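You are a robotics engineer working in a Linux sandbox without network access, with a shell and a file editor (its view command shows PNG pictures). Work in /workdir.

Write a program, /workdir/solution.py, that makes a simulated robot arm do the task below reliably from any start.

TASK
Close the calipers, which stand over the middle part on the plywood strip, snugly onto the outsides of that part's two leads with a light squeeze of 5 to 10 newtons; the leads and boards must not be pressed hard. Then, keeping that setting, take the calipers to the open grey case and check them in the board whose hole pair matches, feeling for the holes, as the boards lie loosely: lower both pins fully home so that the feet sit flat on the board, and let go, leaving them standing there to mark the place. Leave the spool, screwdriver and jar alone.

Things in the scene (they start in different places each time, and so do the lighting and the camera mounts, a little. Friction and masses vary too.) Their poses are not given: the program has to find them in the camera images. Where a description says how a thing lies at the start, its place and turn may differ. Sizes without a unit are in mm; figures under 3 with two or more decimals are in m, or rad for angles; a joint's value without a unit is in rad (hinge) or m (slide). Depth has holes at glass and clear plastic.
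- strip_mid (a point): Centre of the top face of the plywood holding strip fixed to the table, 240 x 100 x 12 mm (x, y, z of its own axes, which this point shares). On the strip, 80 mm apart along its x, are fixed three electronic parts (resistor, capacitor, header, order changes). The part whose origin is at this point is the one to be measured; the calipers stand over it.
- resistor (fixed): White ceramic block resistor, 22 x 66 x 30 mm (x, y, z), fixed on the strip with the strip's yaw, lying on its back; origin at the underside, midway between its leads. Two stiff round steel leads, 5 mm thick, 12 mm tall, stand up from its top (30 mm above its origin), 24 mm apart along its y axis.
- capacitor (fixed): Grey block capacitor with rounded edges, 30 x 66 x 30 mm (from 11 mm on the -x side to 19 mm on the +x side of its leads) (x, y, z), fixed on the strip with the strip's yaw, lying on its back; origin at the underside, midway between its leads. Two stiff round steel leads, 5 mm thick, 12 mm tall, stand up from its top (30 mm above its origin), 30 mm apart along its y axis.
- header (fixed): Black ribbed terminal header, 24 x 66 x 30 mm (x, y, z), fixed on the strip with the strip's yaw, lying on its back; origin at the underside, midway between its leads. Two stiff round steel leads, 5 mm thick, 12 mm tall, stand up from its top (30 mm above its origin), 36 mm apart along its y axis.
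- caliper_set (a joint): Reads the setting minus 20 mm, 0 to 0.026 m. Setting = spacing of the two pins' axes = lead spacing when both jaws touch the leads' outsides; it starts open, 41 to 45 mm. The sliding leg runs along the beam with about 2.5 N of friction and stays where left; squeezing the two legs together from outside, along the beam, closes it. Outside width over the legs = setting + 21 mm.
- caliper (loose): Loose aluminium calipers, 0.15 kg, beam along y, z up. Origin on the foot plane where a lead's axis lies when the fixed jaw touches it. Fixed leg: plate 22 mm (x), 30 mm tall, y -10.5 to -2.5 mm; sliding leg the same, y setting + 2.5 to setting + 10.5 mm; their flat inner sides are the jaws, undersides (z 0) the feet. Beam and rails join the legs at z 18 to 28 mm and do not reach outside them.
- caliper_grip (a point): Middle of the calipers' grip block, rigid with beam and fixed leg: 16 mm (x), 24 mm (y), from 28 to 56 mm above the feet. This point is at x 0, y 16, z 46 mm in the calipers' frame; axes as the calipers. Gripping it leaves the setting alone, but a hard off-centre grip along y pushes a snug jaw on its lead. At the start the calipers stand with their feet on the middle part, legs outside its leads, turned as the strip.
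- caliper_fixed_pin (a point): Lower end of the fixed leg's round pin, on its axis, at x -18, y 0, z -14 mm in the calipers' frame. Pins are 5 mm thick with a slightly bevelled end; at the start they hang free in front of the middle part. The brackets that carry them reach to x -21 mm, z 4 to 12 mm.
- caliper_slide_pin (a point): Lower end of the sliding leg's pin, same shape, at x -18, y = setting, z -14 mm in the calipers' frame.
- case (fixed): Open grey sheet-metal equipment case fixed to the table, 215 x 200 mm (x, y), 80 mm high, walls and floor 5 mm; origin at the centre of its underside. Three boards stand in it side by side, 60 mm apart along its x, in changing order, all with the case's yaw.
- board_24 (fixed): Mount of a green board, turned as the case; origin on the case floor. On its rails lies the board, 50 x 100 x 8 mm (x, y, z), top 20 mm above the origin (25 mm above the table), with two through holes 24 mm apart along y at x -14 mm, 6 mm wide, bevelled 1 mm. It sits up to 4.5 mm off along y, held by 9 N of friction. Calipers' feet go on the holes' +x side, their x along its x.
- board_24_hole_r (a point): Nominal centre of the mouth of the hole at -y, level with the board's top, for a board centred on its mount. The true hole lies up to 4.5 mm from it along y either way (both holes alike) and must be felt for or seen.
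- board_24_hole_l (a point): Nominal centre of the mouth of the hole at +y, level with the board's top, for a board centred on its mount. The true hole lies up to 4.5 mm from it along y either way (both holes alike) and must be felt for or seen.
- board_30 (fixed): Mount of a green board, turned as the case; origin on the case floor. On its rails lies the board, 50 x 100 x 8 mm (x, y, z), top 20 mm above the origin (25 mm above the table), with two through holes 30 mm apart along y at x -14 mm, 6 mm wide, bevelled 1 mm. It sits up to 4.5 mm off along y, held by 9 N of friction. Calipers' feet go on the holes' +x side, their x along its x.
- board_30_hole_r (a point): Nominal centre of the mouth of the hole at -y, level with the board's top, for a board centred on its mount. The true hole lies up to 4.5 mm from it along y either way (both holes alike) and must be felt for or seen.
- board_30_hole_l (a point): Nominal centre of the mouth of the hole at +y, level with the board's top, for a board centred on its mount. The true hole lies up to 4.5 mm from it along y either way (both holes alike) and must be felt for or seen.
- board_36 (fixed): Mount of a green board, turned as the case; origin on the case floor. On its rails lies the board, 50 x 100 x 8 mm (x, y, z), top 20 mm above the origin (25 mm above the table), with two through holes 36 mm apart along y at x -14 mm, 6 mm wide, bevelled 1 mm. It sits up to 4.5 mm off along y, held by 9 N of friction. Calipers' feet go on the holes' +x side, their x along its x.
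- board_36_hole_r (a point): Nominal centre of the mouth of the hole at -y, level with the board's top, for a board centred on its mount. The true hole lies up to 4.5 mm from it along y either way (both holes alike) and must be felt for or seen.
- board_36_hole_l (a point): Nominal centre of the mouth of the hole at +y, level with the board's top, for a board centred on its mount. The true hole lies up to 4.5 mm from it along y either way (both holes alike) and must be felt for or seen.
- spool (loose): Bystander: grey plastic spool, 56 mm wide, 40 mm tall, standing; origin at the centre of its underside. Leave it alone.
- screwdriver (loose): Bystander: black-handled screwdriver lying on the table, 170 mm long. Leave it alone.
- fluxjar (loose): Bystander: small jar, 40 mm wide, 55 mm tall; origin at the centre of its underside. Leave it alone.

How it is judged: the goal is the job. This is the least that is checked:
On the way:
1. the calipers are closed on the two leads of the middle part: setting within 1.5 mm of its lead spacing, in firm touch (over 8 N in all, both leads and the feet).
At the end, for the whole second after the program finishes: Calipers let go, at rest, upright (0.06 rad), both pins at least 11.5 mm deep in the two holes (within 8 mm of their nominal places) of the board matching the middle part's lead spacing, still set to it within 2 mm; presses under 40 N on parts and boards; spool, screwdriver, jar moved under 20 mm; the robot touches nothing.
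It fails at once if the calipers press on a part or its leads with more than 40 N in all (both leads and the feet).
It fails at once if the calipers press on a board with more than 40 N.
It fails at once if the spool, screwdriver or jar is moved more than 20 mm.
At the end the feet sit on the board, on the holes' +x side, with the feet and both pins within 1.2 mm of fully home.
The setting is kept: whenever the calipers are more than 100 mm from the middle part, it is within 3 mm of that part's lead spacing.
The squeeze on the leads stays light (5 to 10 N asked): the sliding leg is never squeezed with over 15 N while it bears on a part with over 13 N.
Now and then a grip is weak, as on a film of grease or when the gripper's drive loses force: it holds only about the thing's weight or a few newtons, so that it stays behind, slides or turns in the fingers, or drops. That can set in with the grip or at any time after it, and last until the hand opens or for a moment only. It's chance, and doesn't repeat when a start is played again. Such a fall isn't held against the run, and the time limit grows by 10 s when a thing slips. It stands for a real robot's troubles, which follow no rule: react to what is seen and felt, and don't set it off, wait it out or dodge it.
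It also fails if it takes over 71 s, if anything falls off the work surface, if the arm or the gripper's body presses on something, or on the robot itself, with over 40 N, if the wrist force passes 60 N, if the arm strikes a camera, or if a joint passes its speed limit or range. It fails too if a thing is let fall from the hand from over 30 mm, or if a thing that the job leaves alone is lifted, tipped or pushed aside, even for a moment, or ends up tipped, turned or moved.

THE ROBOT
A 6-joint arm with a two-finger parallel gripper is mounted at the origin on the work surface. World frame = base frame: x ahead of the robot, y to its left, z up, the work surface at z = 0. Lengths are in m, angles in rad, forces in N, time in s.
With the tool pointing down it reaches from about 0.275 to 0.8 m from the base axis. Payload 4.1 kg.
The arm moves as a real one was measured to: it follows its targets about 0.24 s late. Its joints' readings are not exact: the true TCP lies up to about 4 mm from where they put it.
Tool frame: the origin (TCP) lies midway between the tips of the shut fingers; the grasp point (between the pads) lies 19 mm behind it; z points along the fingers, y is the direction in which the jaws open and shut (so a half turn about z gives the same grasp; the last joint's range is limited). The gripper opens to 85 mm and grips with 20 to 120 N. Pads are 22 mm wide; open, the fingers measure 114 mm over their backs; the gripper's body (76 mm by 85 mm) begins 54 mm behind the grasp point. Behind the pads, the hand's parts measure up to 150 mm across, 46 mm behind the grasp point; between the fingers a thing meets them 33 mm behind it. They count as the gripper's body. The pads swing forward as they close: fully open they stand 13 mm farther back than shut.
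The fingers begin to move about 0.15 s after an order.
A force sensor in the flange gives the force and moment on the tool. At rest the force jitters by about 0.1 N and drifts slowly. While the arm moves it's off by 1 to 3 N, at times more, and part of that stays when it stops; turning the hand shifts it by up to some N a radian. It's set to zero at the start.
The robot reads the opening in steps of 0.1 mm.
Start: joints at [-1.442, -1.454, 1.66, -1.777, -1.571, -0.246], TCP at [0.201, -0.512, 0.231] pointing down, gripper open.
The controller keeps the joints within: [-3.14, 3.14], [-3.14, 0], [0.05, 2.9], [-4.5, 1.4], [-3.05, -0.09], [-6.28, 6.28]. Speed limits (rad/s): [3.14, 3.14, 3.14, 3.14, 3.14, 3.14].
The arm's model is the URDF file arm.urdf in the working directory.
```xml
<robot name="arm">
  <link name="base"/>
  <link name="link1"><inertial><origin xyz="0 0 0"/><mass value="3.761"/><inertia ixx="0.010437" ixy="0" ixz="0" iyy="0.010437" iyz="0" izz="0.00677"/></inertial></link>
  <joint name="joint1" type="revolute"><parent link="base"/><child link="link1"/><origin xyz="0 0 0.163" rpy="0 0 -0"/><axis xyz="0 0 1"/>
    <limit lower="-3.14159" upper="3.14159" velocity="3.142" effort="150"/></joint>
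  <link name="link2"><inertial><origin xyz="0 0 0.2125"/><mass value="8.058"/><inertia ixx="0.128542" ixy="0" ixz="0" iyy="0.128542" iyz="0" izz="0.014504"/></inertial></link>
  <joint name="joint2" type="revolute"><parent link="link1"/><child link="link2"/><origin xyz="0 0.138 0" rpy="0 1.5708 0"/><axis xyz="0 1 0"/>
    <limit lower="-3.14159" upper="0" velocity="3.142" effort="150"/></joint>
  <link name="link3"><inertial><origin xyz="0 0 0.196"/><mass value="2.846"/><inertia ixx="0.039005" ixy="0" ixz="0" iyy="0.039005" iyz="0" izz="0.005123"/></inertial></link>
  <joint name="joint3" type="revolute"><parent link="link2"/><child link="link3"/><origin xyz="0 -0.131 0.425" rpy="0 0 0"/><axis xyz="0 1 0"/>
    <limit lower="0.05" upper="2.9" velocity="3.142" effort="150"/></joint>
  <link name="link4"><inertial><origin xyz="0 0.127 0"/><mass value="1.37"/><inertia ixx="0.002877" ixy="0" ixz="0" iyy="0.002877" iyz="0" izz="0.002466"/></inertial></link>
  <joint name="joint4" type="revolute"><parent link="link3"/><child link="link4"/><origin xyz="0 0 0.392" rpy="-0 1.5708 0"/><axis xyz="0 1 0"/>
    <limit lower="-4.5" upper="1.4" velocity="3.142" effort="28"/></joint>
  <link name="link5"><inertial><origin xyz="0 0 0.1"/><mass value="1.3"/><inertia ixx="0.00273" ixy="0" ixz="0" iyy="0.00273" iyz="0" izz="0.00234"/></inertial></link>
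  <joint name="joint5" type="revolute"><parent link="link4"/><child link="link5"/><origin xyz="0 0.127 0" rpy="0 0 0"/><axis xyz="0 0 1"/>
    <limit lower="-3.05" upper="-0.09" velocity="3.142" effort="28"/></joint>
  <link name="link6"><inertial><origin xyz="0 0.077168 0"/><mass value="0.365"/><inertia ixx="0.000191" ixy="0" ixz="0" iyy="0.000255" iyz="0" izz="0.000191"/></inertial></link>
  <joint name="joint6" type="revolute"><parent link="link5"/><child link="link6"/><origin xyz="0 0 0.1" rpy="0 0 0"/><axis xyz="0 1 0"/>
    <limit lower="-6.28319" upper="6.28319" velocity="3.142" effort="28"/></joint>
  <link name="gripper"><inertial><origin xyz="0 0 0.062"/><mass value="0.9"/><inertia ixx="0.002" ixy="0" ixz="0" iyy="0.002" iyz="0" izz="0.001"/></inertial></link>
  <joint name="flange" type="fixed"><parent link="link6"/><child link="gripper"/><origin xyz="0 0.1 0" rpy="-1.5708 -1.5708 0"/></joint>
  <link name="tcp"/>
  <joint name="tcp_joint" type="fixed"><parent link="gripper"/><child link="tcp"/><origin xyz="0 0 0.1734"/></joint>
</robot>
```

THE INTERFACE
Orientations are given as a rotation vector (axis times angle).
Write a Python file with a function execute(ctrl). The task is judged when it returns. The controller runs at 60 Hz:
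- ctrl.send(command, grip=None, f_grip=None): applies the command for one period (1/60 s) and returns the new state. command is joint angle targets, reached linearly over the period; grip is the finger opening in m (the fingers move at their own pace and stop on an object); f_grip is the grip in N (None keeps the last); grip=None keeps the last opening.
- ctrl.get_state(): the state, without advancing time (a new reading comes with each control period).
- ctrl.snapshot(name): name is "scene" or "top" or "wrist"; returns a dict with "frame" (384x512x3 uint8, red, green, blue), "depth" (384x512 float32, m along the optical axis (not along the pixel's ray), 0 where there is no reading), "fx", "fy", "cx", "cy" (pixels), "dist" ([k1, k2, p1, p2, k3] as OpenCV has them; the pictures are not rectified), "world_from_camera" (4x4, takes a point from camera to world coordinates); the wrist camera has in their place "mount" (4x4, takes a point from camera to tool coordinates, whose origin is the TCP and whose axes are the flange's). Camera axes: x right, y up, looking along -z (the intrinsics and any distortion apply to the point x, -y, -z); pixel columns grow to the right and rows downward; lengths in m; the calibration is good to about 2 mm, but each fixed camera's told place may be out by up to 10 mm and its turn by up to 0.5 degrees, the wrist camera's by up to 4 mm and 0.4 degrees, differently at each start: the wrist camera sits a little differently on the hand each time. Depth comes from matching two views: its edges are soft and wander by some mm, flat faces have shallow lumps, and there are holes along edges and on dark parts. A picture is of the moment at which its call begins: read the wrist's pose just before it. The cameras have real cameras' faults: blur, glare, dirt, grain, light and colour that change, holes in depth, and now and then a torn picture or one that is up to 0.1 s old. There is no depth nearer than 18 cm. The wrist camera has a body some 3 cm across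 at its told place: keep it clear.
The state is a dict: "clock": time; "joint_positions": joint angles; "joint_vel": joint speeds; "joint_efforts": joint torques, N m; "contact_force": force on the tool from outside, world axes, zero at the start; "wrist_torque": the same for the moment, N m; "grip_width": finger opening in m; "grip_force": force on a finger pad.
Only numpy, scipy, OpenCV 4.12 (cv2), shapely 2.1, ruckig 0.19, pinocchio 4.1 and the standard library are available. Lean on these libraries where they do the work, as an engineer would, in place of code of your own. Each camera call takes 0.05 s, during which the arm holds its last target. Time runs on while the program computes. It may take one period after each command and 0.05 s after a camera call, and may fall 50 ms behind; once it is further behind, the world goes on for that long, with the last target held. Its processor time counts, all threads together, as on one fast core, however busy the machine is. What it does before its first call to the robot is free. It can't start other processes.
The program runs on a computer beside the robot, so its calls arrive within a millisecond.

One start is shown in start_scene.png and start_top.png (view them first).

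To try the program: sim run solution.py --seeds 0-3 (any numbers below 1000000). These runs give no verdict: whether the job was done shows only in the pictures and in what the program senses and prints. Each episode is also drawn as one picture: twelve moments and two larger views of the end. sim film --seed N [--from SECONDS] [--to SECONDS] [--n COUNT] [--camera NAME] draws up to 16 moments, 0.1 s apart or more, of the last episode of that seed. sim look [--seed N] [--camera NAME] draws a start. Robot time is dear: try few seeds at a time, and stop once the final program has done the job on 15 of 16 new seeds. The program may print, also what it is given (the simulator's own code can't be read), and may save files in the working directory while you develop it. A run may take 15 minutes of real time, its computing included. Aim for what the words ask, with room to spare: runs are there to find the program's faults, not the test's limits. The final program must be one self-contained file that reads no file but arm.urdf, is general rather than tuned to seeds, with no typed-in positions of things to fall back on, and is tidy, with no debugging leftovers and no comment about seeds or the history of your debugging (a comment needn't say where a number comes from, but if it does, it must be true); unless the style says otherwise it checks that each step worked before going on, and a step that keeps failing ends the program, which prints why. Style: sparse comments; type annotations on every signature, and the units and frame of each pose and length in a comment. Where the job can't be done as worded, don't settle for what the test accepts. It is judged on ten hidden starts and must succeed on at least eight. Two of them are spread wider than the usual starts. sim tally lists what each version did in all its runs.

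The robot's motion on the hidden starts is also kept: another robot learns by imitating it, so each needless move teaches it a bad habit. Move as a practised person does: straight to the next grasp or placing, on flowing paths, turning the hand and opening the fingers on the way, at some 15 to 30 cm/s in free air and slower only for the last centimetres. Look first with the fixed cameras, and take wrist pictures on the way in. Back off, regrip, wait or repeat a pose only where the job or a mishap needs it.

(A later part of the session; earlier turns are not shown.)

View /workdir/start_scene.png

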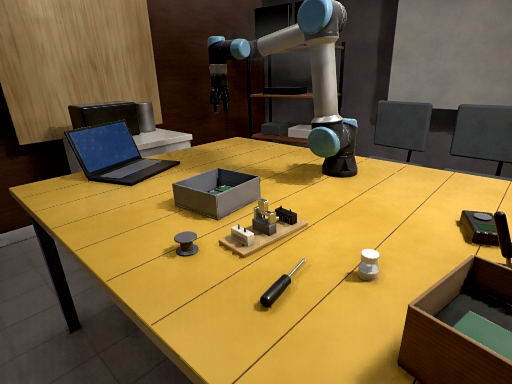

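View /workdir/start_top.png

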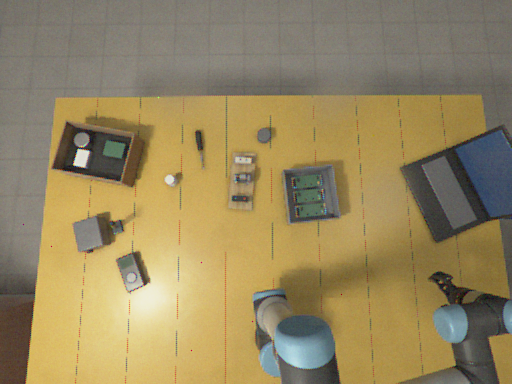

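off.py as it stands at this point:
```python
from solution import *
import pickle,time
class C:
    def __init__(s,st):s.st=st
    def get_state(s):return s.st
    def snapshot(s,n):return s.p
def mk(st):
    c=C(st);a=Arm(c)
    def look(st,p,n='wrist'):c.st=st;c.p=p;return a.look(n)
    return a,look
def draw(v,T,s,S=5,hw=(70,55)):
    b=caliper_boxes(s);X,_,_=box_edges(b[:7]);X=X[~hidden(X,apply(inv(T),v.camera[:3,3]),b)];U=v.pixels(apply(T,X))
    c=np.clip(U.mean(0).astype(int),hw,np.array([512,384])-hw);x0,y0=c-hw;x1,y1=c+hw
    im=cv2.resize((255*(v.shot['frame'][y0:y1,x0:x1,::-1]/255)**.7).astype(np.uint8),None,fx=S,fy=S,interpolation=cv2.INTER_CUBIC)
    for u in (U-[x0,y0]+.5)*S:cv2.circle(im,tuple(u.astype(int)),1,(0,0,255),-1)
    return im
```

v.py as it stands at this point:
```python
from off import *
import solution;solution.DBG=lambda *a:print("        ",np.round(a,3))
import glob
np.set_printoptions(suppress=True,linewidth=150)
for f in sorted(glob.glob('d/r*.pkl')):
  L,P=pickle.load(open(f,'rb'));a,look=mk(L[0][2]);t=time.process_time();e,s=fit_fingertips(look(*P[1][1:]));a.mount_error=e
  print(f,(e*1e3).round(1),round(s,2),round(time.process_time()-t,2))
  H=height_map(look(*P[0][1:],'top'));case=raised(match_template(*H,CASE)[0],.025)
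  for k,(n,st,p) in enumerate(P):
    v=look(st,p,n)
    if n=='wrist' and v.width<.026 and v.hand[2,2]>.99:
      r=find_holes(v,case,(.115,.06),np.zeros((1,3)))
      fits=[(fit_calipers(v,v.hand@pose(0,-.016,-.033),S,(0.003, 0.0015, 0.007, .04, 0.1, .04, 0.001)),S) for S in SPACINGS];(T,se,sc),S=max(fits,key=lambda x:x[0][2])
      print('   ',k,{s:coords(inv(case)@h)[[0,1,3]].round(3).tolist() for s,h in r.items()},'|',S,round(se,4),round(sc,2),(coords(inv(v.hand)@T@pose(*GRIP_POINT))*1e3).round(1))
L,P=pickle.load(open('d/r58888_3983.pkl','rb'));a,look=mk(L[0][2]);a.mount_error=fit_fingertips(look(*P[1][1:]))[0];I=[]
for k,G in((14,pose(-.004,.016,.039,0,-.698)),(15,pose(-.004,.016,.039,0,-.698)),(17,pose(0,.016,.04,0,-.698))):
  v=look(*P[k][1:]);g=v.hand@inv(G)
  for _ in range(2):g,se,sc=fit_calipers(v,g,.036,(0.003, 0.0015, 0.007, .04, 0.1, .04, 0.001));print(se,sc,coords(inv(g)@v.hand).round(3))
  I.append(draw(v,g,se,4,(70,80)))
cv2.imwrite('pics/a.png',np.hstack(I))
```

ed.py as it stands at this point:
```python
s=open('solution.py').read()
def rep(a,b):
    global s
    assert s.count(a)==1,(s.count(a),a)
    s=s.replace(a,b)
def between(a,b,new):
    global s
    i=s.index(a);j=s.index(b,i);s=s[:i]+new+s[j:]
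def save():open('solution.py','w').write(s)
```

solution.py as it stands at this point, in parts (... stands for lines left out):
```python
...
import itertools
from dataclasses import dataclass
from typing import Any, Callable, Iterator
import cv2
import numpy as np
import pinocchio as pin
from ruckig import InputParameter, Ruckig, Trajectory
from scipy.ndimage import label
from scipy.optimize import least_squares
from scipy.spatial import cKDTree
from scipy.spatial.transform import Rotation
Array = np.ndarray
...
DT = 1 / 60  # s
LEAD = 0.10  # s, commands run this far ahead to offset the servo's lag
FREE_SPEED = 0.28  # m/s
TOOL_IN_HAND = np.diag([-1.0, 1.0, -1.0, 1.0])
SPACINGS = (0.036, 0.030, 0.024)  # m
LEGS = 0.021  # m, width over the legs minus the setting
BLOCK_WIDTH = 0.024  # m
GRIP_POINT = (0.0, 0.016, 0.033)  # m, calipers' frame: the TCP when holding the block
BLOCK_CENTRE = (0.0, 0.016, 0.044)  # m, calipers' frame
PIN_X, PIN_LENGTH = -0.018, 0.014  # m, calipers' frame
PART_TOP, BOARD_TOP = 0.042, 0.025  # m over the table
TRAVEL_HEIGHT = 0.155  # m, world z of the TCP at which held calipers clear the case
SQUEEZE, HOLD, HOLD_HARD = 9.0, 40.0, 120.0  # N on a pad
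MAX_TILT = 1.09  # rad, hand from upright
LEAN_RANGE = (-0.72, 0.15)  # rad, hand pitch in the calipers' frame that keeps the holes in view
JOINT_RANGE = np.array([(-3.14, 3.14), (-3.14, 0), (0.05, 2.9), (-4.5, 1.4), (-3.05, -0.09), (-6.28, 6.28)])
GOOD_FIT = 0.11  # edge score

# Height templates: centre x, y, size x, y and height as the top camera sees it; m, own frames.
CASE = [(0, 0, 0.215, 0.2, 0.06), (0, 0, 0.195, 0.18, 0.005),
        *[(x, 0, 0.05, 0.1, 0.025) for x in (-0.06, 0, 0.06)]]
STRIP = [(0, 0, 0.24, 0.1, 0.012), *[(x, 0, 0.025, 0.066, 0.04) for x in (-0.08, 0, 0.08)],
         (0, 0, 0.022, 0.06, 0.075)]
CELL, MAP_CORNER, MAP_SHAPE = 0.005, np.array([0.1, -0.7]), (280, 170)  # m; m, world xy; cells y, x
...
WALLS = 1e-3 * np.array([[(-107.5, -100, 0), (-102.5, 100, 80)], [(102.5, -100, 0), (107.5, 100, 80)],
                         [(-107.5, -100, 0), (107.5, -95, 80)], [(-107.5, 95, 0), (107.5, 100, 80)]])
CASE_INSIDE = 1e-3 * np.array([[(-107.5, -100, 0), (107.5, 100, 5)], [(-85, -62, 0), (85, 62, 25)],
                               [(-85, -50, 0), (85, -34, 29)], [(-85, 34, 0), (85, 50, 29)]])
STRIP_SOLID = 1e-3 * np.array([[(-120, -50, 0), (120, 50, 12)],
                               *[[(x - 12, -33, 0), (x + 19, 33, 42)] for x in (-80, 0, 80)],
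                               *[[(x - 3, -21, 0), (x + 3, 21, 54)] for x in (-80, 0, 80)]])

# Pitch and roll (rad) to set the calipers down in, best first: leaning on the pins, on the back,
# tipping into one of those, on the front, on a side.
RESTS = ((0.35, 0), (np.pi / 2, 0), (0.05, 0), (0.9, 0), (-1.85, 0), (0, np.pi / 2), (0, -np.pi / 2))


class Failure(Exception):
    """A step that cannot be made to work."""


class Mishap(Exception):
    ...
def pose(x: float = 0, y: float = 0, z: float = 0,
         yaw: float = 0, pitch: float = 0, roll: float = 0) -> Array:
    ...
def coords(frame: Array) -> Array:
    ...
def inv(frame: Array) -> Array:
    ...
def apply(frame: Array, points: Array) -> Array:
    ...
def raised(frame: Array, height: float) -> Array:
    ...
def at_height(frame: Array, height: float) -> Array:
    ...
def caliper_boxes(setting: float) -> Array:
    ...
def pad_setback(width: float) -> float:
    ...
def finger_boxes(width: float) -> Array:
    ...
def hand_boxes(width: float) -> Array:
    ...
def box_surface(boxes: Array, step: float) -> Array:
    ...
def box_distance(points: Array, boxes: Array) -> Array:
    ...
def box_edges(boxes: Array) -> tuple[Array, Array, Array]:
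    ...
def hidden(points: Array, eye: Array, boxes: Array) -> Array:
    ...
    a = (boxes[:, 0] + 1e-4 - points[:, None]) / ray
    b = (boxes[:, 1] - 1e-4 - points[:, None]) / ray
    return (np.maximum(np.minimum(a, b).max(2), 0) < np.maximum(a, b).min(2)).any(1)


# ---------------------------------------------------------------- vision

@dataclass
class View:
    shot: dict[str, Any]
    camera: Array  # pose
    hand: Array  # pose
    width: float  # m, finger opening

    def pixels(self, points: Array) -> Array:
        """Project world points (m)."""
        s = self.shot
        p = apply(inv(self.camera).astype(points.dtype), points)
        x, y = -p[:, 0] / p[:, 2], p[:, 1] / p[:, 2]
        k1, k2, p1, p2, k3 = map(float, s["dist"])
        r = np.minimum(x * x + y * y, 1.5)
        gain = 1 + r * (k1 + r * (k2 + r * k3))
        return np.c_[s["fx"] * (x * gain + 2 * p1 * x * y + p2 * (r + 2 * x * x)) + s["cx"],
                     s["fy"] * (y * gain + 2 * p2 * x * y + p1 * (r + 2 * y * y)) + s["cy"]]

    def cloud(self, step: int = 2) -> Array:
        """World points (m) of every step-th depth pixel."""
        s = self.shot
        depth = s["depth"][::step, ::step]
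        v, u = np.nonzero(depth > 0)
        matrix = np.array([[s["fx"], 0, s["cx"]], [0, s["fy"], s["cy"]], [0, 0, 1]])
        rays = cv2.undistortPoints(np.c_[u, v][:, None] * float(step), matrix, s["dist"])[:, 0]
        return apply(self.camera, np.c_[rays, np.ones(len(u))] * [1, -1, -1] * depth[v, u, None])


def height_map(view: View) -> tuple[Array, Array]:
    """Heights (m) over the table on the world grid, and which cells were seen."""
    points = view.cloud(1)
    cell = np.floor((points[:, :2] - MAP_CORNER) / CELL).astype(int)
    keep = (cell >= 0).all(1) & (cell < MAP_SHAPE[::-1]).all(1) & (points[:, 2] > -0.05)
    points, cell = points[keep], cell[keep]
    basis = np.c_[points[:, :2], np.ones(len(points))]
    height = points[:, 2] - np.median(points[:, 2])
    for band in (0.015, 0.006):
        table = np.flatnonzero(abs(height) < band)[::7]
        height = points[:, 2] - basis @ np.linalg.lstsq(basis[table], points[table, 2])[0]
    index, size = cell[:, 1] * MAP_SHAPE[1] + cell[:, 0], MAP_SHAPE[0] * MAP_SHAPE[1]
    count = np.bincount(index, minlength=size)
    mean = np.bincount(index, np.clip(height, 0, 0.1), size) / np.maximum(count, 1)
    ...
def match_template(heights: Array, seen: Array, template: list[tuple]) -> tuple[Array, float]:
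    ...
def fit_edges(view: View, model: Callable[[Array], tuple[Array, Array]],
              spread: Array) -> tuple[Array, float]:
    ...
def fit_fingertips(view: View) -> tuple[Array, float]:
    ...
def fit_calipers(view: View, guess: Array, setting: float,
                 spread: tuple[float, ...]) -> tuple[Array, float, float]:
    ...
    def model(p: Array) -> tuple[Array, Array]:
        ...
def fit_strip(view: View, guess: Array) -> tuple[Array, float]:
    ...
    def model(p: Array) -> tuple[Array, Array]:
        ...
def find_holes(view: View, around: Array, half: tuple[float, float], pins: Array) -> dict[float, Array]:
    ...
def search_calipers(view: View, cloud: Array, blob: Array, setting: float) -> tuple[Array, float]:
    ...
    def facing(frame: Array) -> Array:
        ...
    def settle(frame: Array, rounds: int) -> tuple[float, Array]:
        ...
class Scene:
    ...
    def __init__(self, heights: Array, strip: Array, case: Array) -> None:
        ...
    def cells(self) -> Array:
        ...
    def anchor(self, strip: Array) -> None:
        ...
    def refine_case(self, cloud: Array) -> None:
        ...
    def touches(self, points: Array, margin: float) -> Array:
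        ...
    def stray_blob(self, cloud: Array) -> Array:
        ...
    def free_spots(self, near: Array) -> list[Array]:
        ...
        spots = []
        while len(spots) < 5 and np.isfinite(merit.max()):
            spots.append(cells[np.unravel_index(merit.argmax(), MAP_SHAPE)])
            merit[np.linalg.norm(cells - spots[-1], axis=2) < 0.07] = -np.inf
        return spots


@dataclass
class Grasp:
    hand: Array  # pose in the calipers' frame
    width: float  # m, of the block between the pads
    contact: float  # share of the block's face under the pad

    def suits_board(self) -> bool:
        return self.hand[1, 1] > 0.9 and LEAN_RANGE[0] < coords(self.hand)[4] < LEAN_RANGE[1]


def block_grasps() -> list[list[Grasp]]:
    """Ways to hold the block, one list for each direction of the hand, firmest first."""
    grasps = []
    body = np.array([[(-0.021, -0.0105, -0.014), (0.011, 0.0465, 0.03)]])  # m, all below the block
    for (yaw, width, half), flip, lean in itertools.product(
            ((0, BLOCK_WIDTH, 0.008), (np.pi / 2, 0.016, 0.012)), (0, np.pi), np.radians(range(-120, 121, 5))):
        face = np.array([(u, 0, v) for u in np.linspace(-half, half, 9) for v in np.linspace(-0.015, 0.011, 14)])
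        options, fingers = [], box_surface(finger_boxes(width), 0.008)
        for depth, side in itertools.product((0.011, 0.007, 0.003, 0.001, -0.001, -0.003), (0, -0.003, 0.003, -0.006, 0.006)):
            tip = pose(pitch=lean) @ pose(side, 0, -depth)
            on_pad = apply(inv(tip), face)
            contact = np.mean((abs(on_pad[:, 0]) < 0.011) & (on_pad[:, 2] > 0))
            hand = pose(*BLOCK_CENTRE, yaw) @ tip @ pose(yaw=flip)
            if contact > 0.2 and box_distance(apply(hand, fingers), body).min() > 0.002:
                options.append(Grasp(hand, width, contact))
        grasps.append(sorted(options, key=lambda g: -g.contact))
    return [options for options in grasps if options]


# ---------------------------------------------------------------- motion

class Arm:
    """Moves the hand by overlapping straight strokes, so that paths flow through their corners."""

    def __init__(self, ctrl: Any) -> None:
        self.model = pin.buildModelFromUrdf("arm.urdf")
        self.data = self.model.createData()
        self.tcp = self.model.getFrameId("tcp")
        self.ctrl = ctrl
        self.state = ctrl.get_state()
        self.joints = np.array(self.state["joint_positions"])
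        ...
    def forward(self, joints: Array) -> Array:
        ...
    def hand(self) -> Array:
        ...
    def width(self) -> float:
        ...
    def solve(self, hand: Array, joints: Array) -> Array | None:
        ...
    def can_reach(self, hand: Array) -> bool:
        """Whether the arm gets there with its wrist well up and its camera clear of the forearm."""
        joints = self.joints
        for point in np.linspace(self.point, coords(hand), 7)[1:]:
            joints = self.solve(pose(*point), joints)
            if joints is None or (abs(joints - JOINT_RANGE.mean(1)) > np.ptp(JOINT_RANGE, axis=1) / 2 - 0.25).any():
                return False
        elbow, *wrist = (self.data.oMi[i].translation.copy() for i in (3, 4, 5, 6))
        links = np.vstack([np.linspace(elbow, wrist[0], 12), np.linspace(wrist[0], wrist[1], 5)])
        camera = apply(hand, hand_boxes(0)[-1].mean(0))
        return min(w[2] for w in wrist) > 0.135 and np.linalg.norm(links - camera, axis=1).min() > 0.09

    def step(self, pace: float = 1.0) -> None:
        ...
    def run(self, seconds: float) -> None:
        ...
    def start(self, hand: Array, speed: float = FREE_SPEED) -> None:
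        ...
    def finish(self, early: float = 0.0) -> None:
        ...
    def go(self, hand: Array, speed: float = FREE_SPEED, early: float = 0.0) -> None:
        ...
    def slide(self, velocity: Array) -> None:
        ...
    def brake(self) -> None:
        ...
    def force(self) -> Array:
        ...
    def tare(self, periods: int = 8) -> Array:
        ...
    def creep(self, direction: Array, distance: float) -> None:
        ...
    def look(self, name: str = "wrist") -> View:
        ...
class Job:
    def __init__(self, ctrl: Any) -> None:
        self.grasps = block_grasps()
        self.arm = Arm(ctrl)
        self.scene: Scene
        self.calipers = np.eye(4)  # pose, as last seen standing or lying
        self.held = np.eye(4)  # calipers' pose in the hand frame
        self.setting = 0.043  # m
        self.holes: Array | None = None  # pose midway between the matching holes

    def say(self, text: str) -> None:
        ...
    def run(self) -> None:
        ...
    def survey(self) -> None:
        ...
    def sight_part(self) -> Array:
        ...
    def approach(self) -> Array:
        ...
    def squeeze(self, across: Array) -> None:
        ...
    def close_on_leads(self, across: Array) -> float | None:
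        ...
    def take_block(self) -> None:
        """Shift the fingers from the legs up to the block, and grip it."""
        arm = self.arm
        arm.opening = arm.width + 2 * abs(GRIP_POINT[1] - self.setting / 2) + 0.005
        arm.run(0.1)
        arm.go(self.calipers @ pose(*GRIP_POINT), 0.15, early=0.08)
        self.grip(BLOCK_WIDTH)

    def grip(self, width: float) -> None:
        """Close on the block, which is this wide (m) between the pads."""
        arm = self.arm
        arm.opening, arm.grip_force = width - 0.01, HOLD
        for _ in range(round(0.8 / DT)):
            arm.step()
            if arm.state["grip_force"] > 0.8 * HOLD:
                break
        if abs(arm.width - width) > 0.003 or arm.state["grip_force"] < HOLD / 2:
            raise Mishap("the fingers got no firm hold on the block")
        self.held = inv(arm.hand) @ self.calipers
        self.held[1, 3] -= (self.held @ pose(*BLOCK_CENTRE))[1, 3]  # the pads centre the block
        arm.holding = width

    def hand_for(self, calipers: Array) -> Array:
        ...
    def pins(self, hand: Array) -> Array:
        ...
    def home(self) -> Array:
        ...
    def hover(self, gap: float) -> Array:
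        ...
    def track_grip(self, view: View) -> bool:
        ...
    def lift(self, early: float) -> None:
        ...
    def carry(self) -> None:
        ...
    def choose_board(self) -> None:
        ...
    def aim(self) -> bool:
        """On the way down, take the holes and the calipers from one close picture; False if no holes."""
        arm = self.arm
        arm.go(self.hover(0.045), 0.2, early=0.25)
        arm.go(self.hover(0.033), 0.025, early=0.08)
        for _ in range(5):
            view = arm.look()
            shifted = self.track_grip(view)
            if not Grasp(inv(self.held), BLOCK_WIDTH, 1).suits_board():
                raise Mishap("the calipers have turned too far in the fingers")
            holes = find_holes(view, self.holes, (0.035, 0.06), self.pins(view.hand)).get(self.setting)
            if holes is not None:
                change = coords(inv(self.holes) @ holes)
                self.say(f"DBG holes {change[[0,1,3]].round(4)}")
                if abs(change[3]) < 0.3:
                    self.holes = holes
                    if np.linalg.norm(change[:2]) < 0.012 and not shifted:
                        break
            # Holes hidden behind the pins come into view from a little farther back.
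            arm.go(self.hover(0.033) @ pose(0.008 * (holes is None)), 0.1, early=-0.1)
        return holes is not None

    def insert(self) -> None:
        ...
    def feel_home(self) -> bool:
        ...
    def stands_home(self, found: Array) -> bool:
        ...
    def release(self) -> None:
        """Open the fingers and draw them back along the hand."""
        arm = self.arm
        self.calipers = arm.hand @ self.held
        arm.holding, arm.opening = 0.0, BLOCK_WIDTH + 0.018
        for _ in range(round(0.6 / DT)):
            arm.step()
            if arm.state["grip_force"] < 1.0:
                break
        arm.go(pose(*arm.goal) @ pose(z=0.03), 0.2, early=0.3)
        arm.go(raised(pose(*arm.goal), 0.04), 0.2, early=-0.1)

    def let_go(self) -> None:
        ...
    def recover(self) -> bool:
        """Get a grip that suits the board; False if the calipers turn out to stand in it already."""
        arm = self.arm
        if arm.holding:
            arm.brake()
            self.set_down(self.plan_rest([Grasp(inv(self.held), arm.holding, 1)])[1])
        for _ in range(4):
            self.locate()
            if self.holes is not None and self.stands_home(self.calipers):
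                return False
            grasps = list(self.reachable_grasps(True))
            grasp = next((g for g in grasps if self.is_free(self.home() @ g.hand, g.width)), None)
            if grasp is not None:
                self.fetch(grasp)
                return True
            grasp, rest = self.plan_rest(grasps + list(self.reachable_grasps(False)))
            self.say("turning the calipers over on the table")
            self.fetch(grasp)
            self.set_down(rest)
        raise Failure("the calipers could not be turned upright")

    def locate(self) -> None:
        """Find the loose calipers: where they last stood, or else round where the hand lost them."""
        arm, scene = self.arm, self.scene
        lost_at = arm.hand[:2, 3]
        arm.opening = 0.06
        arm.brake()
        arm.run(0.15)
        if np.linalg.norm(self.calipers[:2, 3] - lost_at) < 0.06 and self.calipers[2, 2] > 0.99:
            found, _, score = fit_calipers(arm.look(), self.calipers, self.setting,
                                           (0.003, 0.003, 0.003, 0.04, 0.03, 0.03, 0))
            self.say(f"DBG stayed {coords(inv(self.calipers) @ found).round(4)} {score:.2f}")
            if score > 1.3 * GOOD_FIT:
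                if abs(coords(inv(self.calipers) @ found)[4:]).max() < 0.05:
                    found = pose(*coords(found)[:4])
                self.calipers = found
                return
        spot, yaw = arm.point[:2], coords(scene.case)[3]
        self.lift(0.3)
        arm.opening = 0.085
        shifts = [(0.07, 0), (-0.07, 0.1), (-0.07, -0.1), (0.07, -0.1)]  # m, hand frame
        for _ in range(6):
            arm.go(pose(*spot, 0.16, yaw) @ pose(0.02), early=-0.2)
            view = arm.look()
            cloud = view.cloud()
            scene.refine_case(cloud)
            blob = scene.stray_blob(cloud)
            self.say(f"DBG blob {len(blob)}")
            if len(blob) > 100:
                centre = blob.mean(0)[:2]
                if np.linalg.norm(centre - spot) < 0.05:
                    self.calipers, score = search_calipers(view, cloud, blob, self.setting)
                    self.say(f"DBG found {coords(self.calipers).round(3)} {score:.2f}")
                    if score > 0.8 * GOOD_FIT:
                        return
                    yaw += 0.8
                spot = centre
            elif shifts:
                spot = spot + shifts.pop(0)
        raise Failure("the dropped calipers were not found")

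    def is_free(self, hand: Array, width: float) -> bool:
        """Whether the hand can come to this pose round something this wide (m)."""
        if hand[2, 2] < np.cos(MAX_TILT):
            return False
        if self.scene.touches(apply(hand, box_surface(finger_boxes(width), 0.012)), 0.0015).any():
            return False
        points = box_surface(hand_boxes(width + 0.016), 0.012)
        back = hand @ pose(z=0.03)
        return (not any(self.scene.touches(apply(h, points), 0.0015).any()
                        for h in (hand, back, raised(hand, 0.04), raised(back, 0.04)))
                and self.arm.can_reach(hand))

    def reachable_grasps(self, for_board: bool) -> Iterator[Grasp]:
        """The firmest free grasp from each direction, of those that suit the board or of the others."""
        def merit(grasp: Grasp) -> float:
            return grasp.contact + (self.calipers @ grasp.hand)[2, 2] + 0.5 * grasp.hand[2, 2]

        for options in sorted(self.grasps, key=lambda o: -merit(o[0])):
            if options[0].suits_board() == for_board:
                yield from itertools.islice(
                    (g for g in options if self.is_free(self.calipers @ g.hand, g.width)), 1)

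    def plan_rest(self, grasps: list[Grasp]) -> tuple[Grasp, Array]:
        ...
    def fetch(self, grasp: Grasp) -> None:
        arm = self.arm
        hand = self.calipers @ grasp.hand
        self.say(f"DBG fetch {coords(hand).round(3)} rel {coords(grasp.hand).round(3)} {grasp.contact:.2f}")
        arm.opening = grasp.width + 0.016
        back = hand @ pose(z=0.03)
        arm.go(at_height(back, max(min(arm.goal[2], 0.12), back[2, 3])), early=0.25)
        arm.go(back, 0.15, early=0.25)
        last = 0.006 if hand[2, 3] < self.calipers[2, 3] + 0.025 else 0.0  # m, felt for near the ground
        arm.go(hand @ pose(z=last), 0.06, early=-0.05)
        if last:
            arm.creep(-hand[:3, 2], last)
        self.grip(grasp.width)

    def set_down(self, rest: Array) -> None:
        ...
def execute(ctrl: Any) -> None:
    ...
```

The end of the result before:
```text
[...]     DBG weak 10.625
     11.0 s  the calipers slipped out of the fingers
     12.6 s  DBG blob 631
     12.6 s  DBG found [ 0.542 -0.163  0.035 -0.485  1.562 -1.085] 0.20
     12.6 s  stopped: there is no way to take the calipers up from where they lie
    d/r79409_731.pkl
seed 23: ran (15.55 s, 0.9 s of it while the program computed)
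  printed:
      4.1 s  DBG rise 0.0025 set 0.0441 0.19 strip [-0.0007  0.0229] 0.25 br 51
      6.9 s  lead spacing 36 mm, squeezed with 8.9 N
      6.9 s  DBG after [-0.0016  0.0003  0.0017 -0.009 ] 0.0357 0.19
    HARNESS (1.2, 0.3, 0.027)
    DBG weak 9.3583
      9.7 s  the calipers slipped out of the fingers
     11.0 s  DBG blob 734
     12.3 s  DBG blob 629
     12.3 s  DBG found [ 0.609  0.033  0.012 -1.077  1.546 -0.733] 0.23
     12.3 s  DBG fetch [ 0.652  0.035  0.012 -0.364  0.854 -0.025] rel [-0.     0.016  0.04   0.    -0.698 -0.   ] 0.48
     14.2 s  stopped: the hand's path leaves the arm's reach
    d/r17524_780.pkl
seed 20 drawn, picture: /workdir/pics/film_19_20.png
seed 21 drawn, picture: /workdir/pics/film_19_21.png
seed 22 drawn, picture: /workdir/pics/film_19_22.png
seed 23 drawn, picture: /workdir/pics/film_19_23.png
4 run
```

```bash
cd /workdir; cat > v.py <<'E'
from off import *
I=[]
for f in('r60329_955','r77744_880','r79409_731','r17524_780'):
  L,P=pickle.load(open(f'd/{f}.pkl','rb'));I.append(cv2.resize(P[-1][2]['frame'][...,::-1],None,fx=1.5,fy=1.5))
cv2.imwrite('pics/a.png',np.vstack([np.hstack(I[:2]),np.hstack(I[2:])]))
for q,g,s in L[-90::6]:print(s['clock'],q.round(2),s['joint_positions'].round(2))
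E
python3 v.py
```

View /workdir/pics/a.png

```text
11.9583 [-0.14 -1.16  1.47 -1.88 -1.57  3.17] [-0.17 -1.17  1.48 -1.88 -1.57  3.15]
12.0583 [-0.15 -1.16  1.47 -1.88 -1.57  3.17] [-0.15 -1.17  1.48 -1.88 -1.57  3.16]
12.1583 [-0.15 -1.16  1.47 -1.88 -1.57  3.17] [-0.15 -1.16  1.47 -1.88 -1.57  3.17]
12.2583 [-0.15 -1.16  1.47 -1.88 -1.57  3.17] [-0.15 -1.16  1.47 -1.88 -1.57  3.17]
13.1667 [-0.15 -1.16  1.47 -1.88 -1.57  3.17] [-0.15 -1.16  1.47 -1.88 -1.57  3.17]
13.2667 [-0.15 -1.15  1.45 -1.85 -1.57  3.17] [-0.15 -1.16  1.47 -1.88 -1.57  3.17]
13.3667 [-0.15 -1.12  1.4  -1.78 -1.57  3.18] [-0.15 -1.16  1.46 -1.87 -1.57  3.17]
13.4667 [-0.15 -1.07  1.31 -1.67 -1.57  3.2 ] [-0.15 -1.14  1.44 -1.83 -1.57  3.18]
13.5667 [-0.16 -1.    1.21 -1.54 -1.56  3.21] [-0.15 -1.11  1.39 -1.77 -1.57  3.18]
13.6667 [-0.16 -0.92  1.08 -1.4  -1.55  3.23] [-0.15 -1.07  1.32 -1.68 -1.57  3.2 ]
13.7667 [-0.17 -0.84  0.96 -1.26 -1.54  3.24] [-0.16 -1.    1.22 -1.56 -1.56  3.21]
13.8667 [-0.17 -0.75  0.83 -1.12 -1.53  3.24] [-0.16 -0.93  1.11 -1.43 -1.55  3.22]
13.9667 [-0.18 -0.66  0.68 -0.98 -1.51  3.25] [-0.17 -0.85  0.99 -1.3  -1.54  3.23]
14.0667 [-0.19 -0.55  0.51 -0.82 -1.5   3.25] [-0.17 -0.77  0.86 -1.16 -1.53  3.24]
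14.1667 [-0.19 -0.43  0.31 -0.67 -1.48  3.25] [-0.18 -0.67  0.71 -1.01 -1.52  3.25]
```

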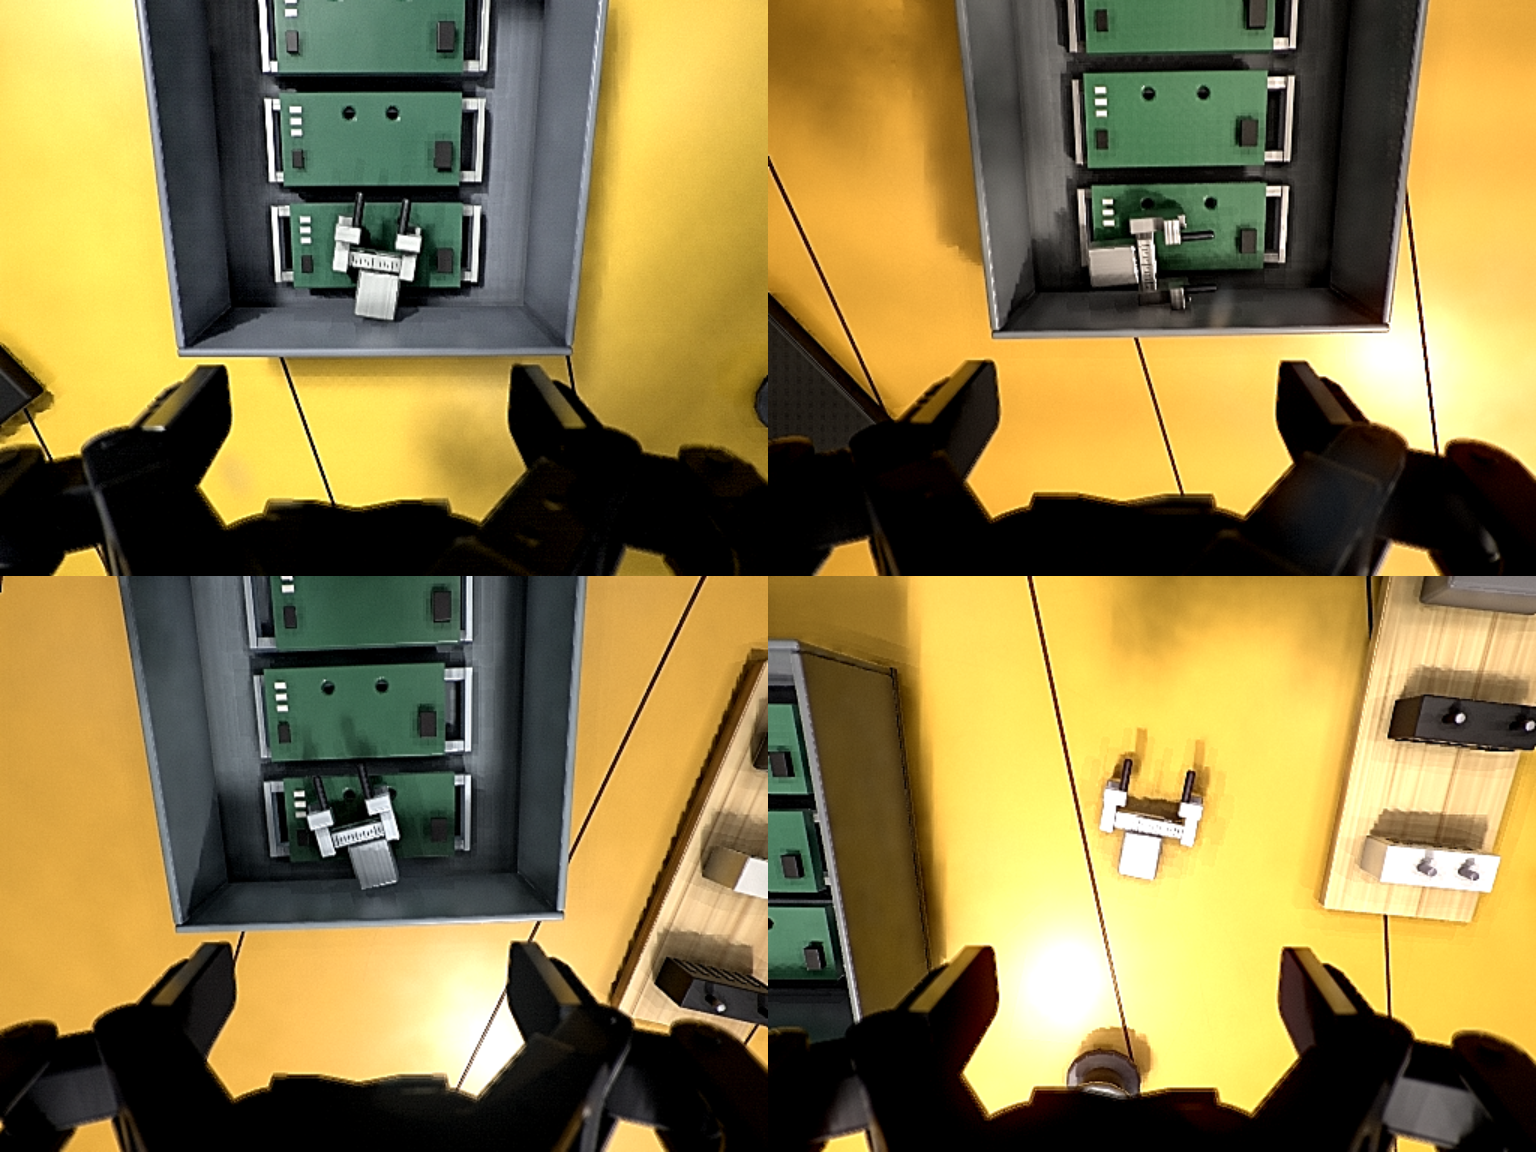

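```bash
cd /workdir; cat > rp.py <<'E'
from off import *
import sys
np.set_printoptions(suppress=True,linewidth=150)
def load(f,s,k=-1):
  L,P=pickle.load(open(f'd/{f}.pkl','rb'));c=C(P[0][1]);j=Job(c);a=j.arm
  def look(k):c.st=P[k][1];c.p=P[k][2];return a.look(P[k][0])
  H=height_map(look(0));j.scene=sc=Scene(H[0],match_template(*H,STRIP)[0],match_template(*H,CASE)[0]);j.setting=s
  a.mount_error=fit_fingertips(look(1))[0];v=look(k);cl=v.cloud();sc.refine_case(cl);sc.refine_case(cl)
  j.calipers,_=search_calipers(v,cl,sc.stray_blob(cl),s);a.joints=np.array(P[k][1]['joint_positions']);a.point=coords(a.forward(a.joints))
  return j,v
if __name__=='__main__':
 for f,s in(('r60329_955',.024),('r77744_880',.03),('r79409_731',.024)):
  j,v=load(f,s);sc=j.scene;I=inv(sc.case);print(f,'block',(I@j.calipers@pose(*BLOCK_CENTRE))[:3,3].round(4),(I@j.calipers)[:3,2].round(2))
  h=find_holes(v,raised(sc.case,.025),(.115,.06),np.zeros((1,3)));print({k:coords(I@p)[:4].round(3) for k,p in h.items()})
  print([ (coords(g.hand).round(2),g.contact) for g in j.reachable_grasps(False)][:3])
  for o in j.grasps:
    if o[0].hand[1,1]>.9 and (j.calipers@o[0].hand)[2,2]>.9:
      r=[]
      for g in o[:6]:
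        H=j.calipers@g.hand;r.append(''.join(str(int(sc.touches(apply(H,box_surface(b[None],.012)),.0015).any())) for b in hand_boxes(.04)))
      print(np.degrees(np.arctan2(g.hand[0,2],g.hand[2,2])).round(),len(o),r)
E
python3 rp.py
```

```text
r60329_955 block [0.0892 0.0002 0.0387] [ 0.99 -0.14  0.09]
{0.024: array([-0.014, -0.003,  0.025, -0.004]), 0.036: array([ 0.059,  0.012,  0.025, -0.055])}
[]
-105.0 5 ['1111100', '1111000', '1110000', '1110000', '1110000']
-100.0 11 ['1111100', '1110100', '1111100', '1111100', '1110000', '1111000']
-95.0 12 ['1111100', '1111100', '1111100', '1111100', '1110000', '1111000']
-90.0 17 ['1110100', '1111100', '1110100', '1111100', '1111100', '1111100']
-85.0 17 ['1111100', '1111100', '1111100', '1111100', '1111100', '1111100']
-80.0 16 ['1111100', '1111100', '1111100', '1111100', '1111000', '1111000']
-75.0 16 ['1111100', '1111100', '1111100', '1111100', '1111100', '1111100']
-70.0 16 ['1111100', '1111100', '1111100', '1111100', '1111100', '1111100']
-65.0 17 ['1111100', '1111100', '1111100', '1111100', '1111100', '1111100']
-60.0 17 ['1111100', '1111100', '1111100', '1111100', '1111100', '1111100']
r77744_880 block [ 0.0792 -0.0426  0.0336] [ 0.08 -1.   -0.  ]
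{0.036: array([ 0.047, -0.002,  0.025,  0.003]), 0.03: array([-0.013, -0.004,  0.025,  0.004])}
[]
-105.0 5 ['1110110', '1110100', '1010100', '1010100', '1010100']
-100.0 11 ['1110100', '1110100', '1110100', '1110100', '1010100', '1010100']
-95.0 12 ['1110100', '1110100', '1110100', '1110100', '1010100', '1010100']
-90.0 17 ['1110100', '1110100', '1110100', '1110100', '1110100', '1110100']
-85.0 17 ['1110100', '1110100', '1110100', '1110100', '1110100', '1110100']
-80.0 16 ['1110110', '1110100', '1110110', '1110100', '1010100', '1010100']
-75.0 16 ['1110110', '1110110', '1110110', '1110110', '1010100', '1010100']
-70.0 16 ['1110110', '1110110', '1110110', '1110110', '1010110', '1010110']
-65.0 17 ['1110110', '1110110', '1110110', '1110110', '1010110', '1010110']
r79409_731 block [0.0867 0.0024 0.0352] [0.98 0.21 0.  ]
{0.03: array([-0.013, -0.005,  0.025, -0.001])}
[]
-105.0 5 ['1101100', '1101100', '1101000', '1101000', '1101000']
-100.0 11 ['1101100', '0101100', '1101100', '1101100', '0101000', '1101000']
-95.0 12 ['1101100', '0101100', '1111100', '1111100', '0101000', '1111100']
-90.0 17 ['1101100', '1101100', '0101100', '0101100', '1111100', '1111100']
-85.0 17 ['1101100', '1111100', '0101100', '1111100', '1111100', '1111100']
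-80.0 16 ['1111100', '1111100', '1111100', '1111100', '1111100', '1111100']
-75.0 16 ['1111100', '1111100', '1111100', '1111100', '1111100', '1111100']
-70.0 16 ['1111100', '1111100', '1111100', '1111100', '1111100', '1111100']
-65.0 17 ['1111100', '1111100', '1111100', '1111100', '1111100', '1111100']
```

```bash
cd /workdir; python3 - <<'E'
from ed import *
between("@dataclass\nclass Grasp","\n\n# ---------------------------------------------------------------- motion",'''@dataclass
class Grasp:
    hand: Array  # pose in the calipers' frame
    width: float  # m between the pads
    contact: float = 1.0  # area under a pad, as a share of the block's face

    def suits_board(self) -> bool:
        return (self.width == BLOCK_WIDTH and self.contact > 0.25 and self.hand[1, 1] > 0.9
                and LEAN_RANGE[0] < coords(self.hand)[4] < LEAN_RANGE[1])


def list_grasps(setting: float) -> list[list[Grasp]]:
    """Ways to hold the calipers without altering the setting (m): a list per direction, firmest first."""
    boxes = caliper_boxes(setting)
    # Centre, jaws' yaw, width, and half sizes of the gripped face; m, rad, calipers' frame.
    handles = [(BLOCK_CENTRE, 0, BLOCK_WIDTH, (0.008, 0.012)), (BLOCK_CENTRE, np.pi / 2, 0.016, (0.012, 0.012)),
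               *[((-0.016, y, 0.008), 0, 0.013, (0.005, 0.004)) for y in (-0.004, setting + 0.004)],
               *[((0, y, 0.021), np.pi / 2, 0.022, (0.004, 0.009)) for y in (-0.0065, setting + 0.0065)]]
    grasps = []
    for centre, yaw, width, (a, b) in handles:
        face = np.array([(u, 0, v) for u in np.linspace(-a, a, 10) for v in np.linspace(-b, b, 10)])
        fingers = np.vstack([box_surface(finger_boxes(width + gap), 0.005) for gap in (0.003, PLAY)])
        for lean in np.radians(range(-120, 121, 5 if width == BLOCK_WIDTH else 15)):
            options = []
            for depth, side in itertools.product((11, 7, 4, 2, 0, -2), (0, -3, 3, -6, 6)):
                tip = pose(pitch=lean) @ pose(side / 1000, 0, -depth / 1000)
                on_pad = apply(inv(tip), face)
                contact = np.mean((abs(on_pad[:, 0]) < 0.011) & (on_pad[:, 2] > 0)) * a * b / (0.008 * 0.012)
                hand = pose(*centre, yaw) @ tip
                if contact > 0.17 and box_distance(apply(hand, fingers), boxes).min() > 0.0009:
                    options.append((hand, contact))
            options.sort(key=lambda option: -option[1])
            grasps += [[Grasp(hand @ pose(yaw=flip), width, contact) for hand, contact in options]
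                       for flip in (0, np.pi) if options]
    return grasps
''')
rep("MAX_TILT =","PLAY = 0.012  # m, opening beyond a thing's width when coming round it or leaving it\nMAX_TILT =")
rep("self.grasps = block_grasps()","self.grasps = {spacing: list_grasps(spacing) for spacing in SPACINGS}")
rep("sorted(self.grasps, key","sorted(self.grasps[self.setting], key")
rep("        self.grip(BLOCK_WIDTH)\n","        self.grip(Grasp(pose(*GRIP_POINT), BLOCK_WIDTH))\n")
rep('''    def grip(self, width: float) -> None:
        """Close on the block, which is this wide (m) between the pads."""
        arm = self.arm
''','''    def grip(self, grasp: Grasp) -> None:
        arm, width = self.arm, grasp.width
''')
rep("no firm hold on the block","no firm hold")
rep("(self.held @ pose(*BLOCK_CENTRE))[1, 3]  # the pads centre the block","(self.held @ grasp.hand)[1, 3]  # the pads centre what they grip")
rep("self.grip(grasp.width)","self.grip(grasp)")
rep("Grasp(inv(self.held), BLOCK_WIDTH, 1)","Grasp(inv(self.held), BLOCK_WIDTH)")
rep("Grasp(inv(self.held), arm.holding, 1)","Grasp(inv(self.held), arm.holding)")
rep("arm.holding, arm.opening = 0.0, BLOCK_WIDTH + 0.018","arm.holding, arm.opening = 0.0, arm.holding + PLAY")
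rep("arm.opening = grasp.width + 0.016","arm.opening = grasp.width + PLAY")
rep("hand_boxes(width + 0.016)","hand_boxes(width + PLAY)")
rep("                and self.arm.can_reach(hand))","                and self.arm.can_reach(hand) and self.arm.can_reach(at_height(back, TRAVEL_HEIGHT)))")
rep('''        elbow, *wrist =''','''        if joints[2] < 0.55:  # rad, nearly at full stretch
            return False
        elbow, *wrist =''')
rep("RESTS = ((0.35, 0)","RESTS = ((0.44, 0)")
between("            arm.go(pose(*spot, 0.16, yaw)","                    self.calipers, score = search",'''            above = pose(*spot, 0.16, yaw) @ pose(0.045)
            above[:2, 3] *= min(1.0, 0.77 / np.linalg.norm(above[:2, 3]))
            arm.go(above, early=-0.15)
            view = arm.look()
            cloud = view.cloud()
            scene.refine_case(cloud)
            blob = scene.stray_blob(cloud)
            self.say(f"DBG blob {len(blob)}")
            if len(blob) > 100:
                centre = blob.mean(0)[:2]
                if np.linalg.norm(centre - view.hand[:2, 3] + 0.03 * view.hand[:2, 0]) < 0.06:
''')
rep("shifts = [(0.07, 0), (-0.07, 0.1), (-0.07, -0.1), (0.07, -0.1)]  # m, hand frame","shifts = [(0.08, 0), (-0.08, 0.12), (0, -0.24), (-0.1, 0.12)]  # m, world xy")
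save()
E
cat > v.py <<'E'
from rp import *
for f,s in(('r60329_955',.024),('r77744_880',.03),('r79409_731',.024),('r17524_780',.036)):
  t=time.process_time();j,v=load(f,s);print(f,time.process_time()-t,len(j.grasps[s]));t=time.process_time()
  g=list(j.reachable_grasps(True))+list(j.reachable_grasps(False));print([(x.width,round(x.contact,2)) for x in g])
  x,R=j.plan_rest(g);print(x.width,coords(x.hand).round(3),coords(j.calipers@x.hand).round(2),coords(R).round(2),coords(R@x.hand).round(2),time.process_time()-t)
E
OMP_NUM_THREADS=1 python3 v.py
```

```text
r60329_955 19.232360934 220
[(0.013, np.float64(0.21)), (0.013, np.float64(0.21)), (0.013, np.float64(0.21)), (0.013, np.float64(0.21)), (0.013, np.float64(0.21)), (0.013, np.float64(0.21)), (0.013, np.float64(0.21)), (0.013, np.float64(0.21)), (0.013, np.float64(0.21)), (0.013, np.float64(0.21)), (0.013, np.float64(0.21)), (0.013, np.float64(0.21)), (0.013, np.float64(0.21)), (0.013, np.float64(0.21)), (0.013, np.float64(0.21)), (0.013, np.float64(0.21)), (0.013, np.float64(0.21)), (0.013, np.float64(0.21)), (0.013, np.float64(0.21)), (0.013, np.float64(0.21))]
0.013 [-0.006 -0.004  0.002  0.    -1.047 -0.   ] [ 0.61 -0.31  0.04 -0.41  0.43 -0.02] [ 0.51 -0.03  0.01  0.    0.44  0.  ] [ 0.51 -0.04  0.01  0.   -0.61 -0.  ] 1.3092792379999985
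r77744_880 15.124149231999997 236
[(0.013, np.float64(0.21)), (0.013, np.float64(0.21)), (0.013, np.float64(0.21)), (0.013, np.float64(0.21)), (0.013, np.float64(0.21)), (0.013, np.float64(0.21))]
0.013 [-0.009 -0.004  0.006  0.    -1.309 -0.   ] [ 0.53 -0.34  0.04 -1.77  0.26 -0.1 ] [ 0.46 -0.06  0.01  0.6   0.44  0.  ] [ 0.46 -0.07  0.02  0.6  -0.87  0.  ] 1.4496089059999946
r79409_731 14.778415838 220
[(0.013, np.float64(0.19)), (0.013, np.float64(0.19)), (0.013, np.float64(0.21)), (0.013, np.float64(0.21)), (0.013, np.float64(0.21)), (0.013, np.float64(0.21)), (0.013, np.float64(0.21)), (0.013, np.float64(0.21)), (0.013, np.float64(0.21)), (0.013, np.float64(0.21)), (0.013, np.float64(0.21)), (0.013, np.float64(0.21)), (0.013, np.float64(0.21)), (0.013, np.float64(0.21)), (0.013, np.float64(0.21)), (0.013, np.float64(0.21)), (0.013, np.float64(0.18)), (0.013, np.float64(0.18)), (0.013, np.float64(0.21)), (0.013, np.float64(0.21))]
Traceback (most recent call last):
  File "/workdir/v.py", line 5, in <module>
    x,R=j.plan_rest(g);print(x.width,coords(x.hand).round(3),coords(j.calipers@x.hand).round(2),coords(R).round(2),coords(R@x.hand).round(2),time.process_time()-t)
        ~~~~~~~~~~~^^^
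  File "/workdir/solution.py", line 1138, in plan_rest
    raise Failure("there is no way to take the calipers up from where they lie")
solution.Failure: there is no way to take the calipers up from where they lie
```

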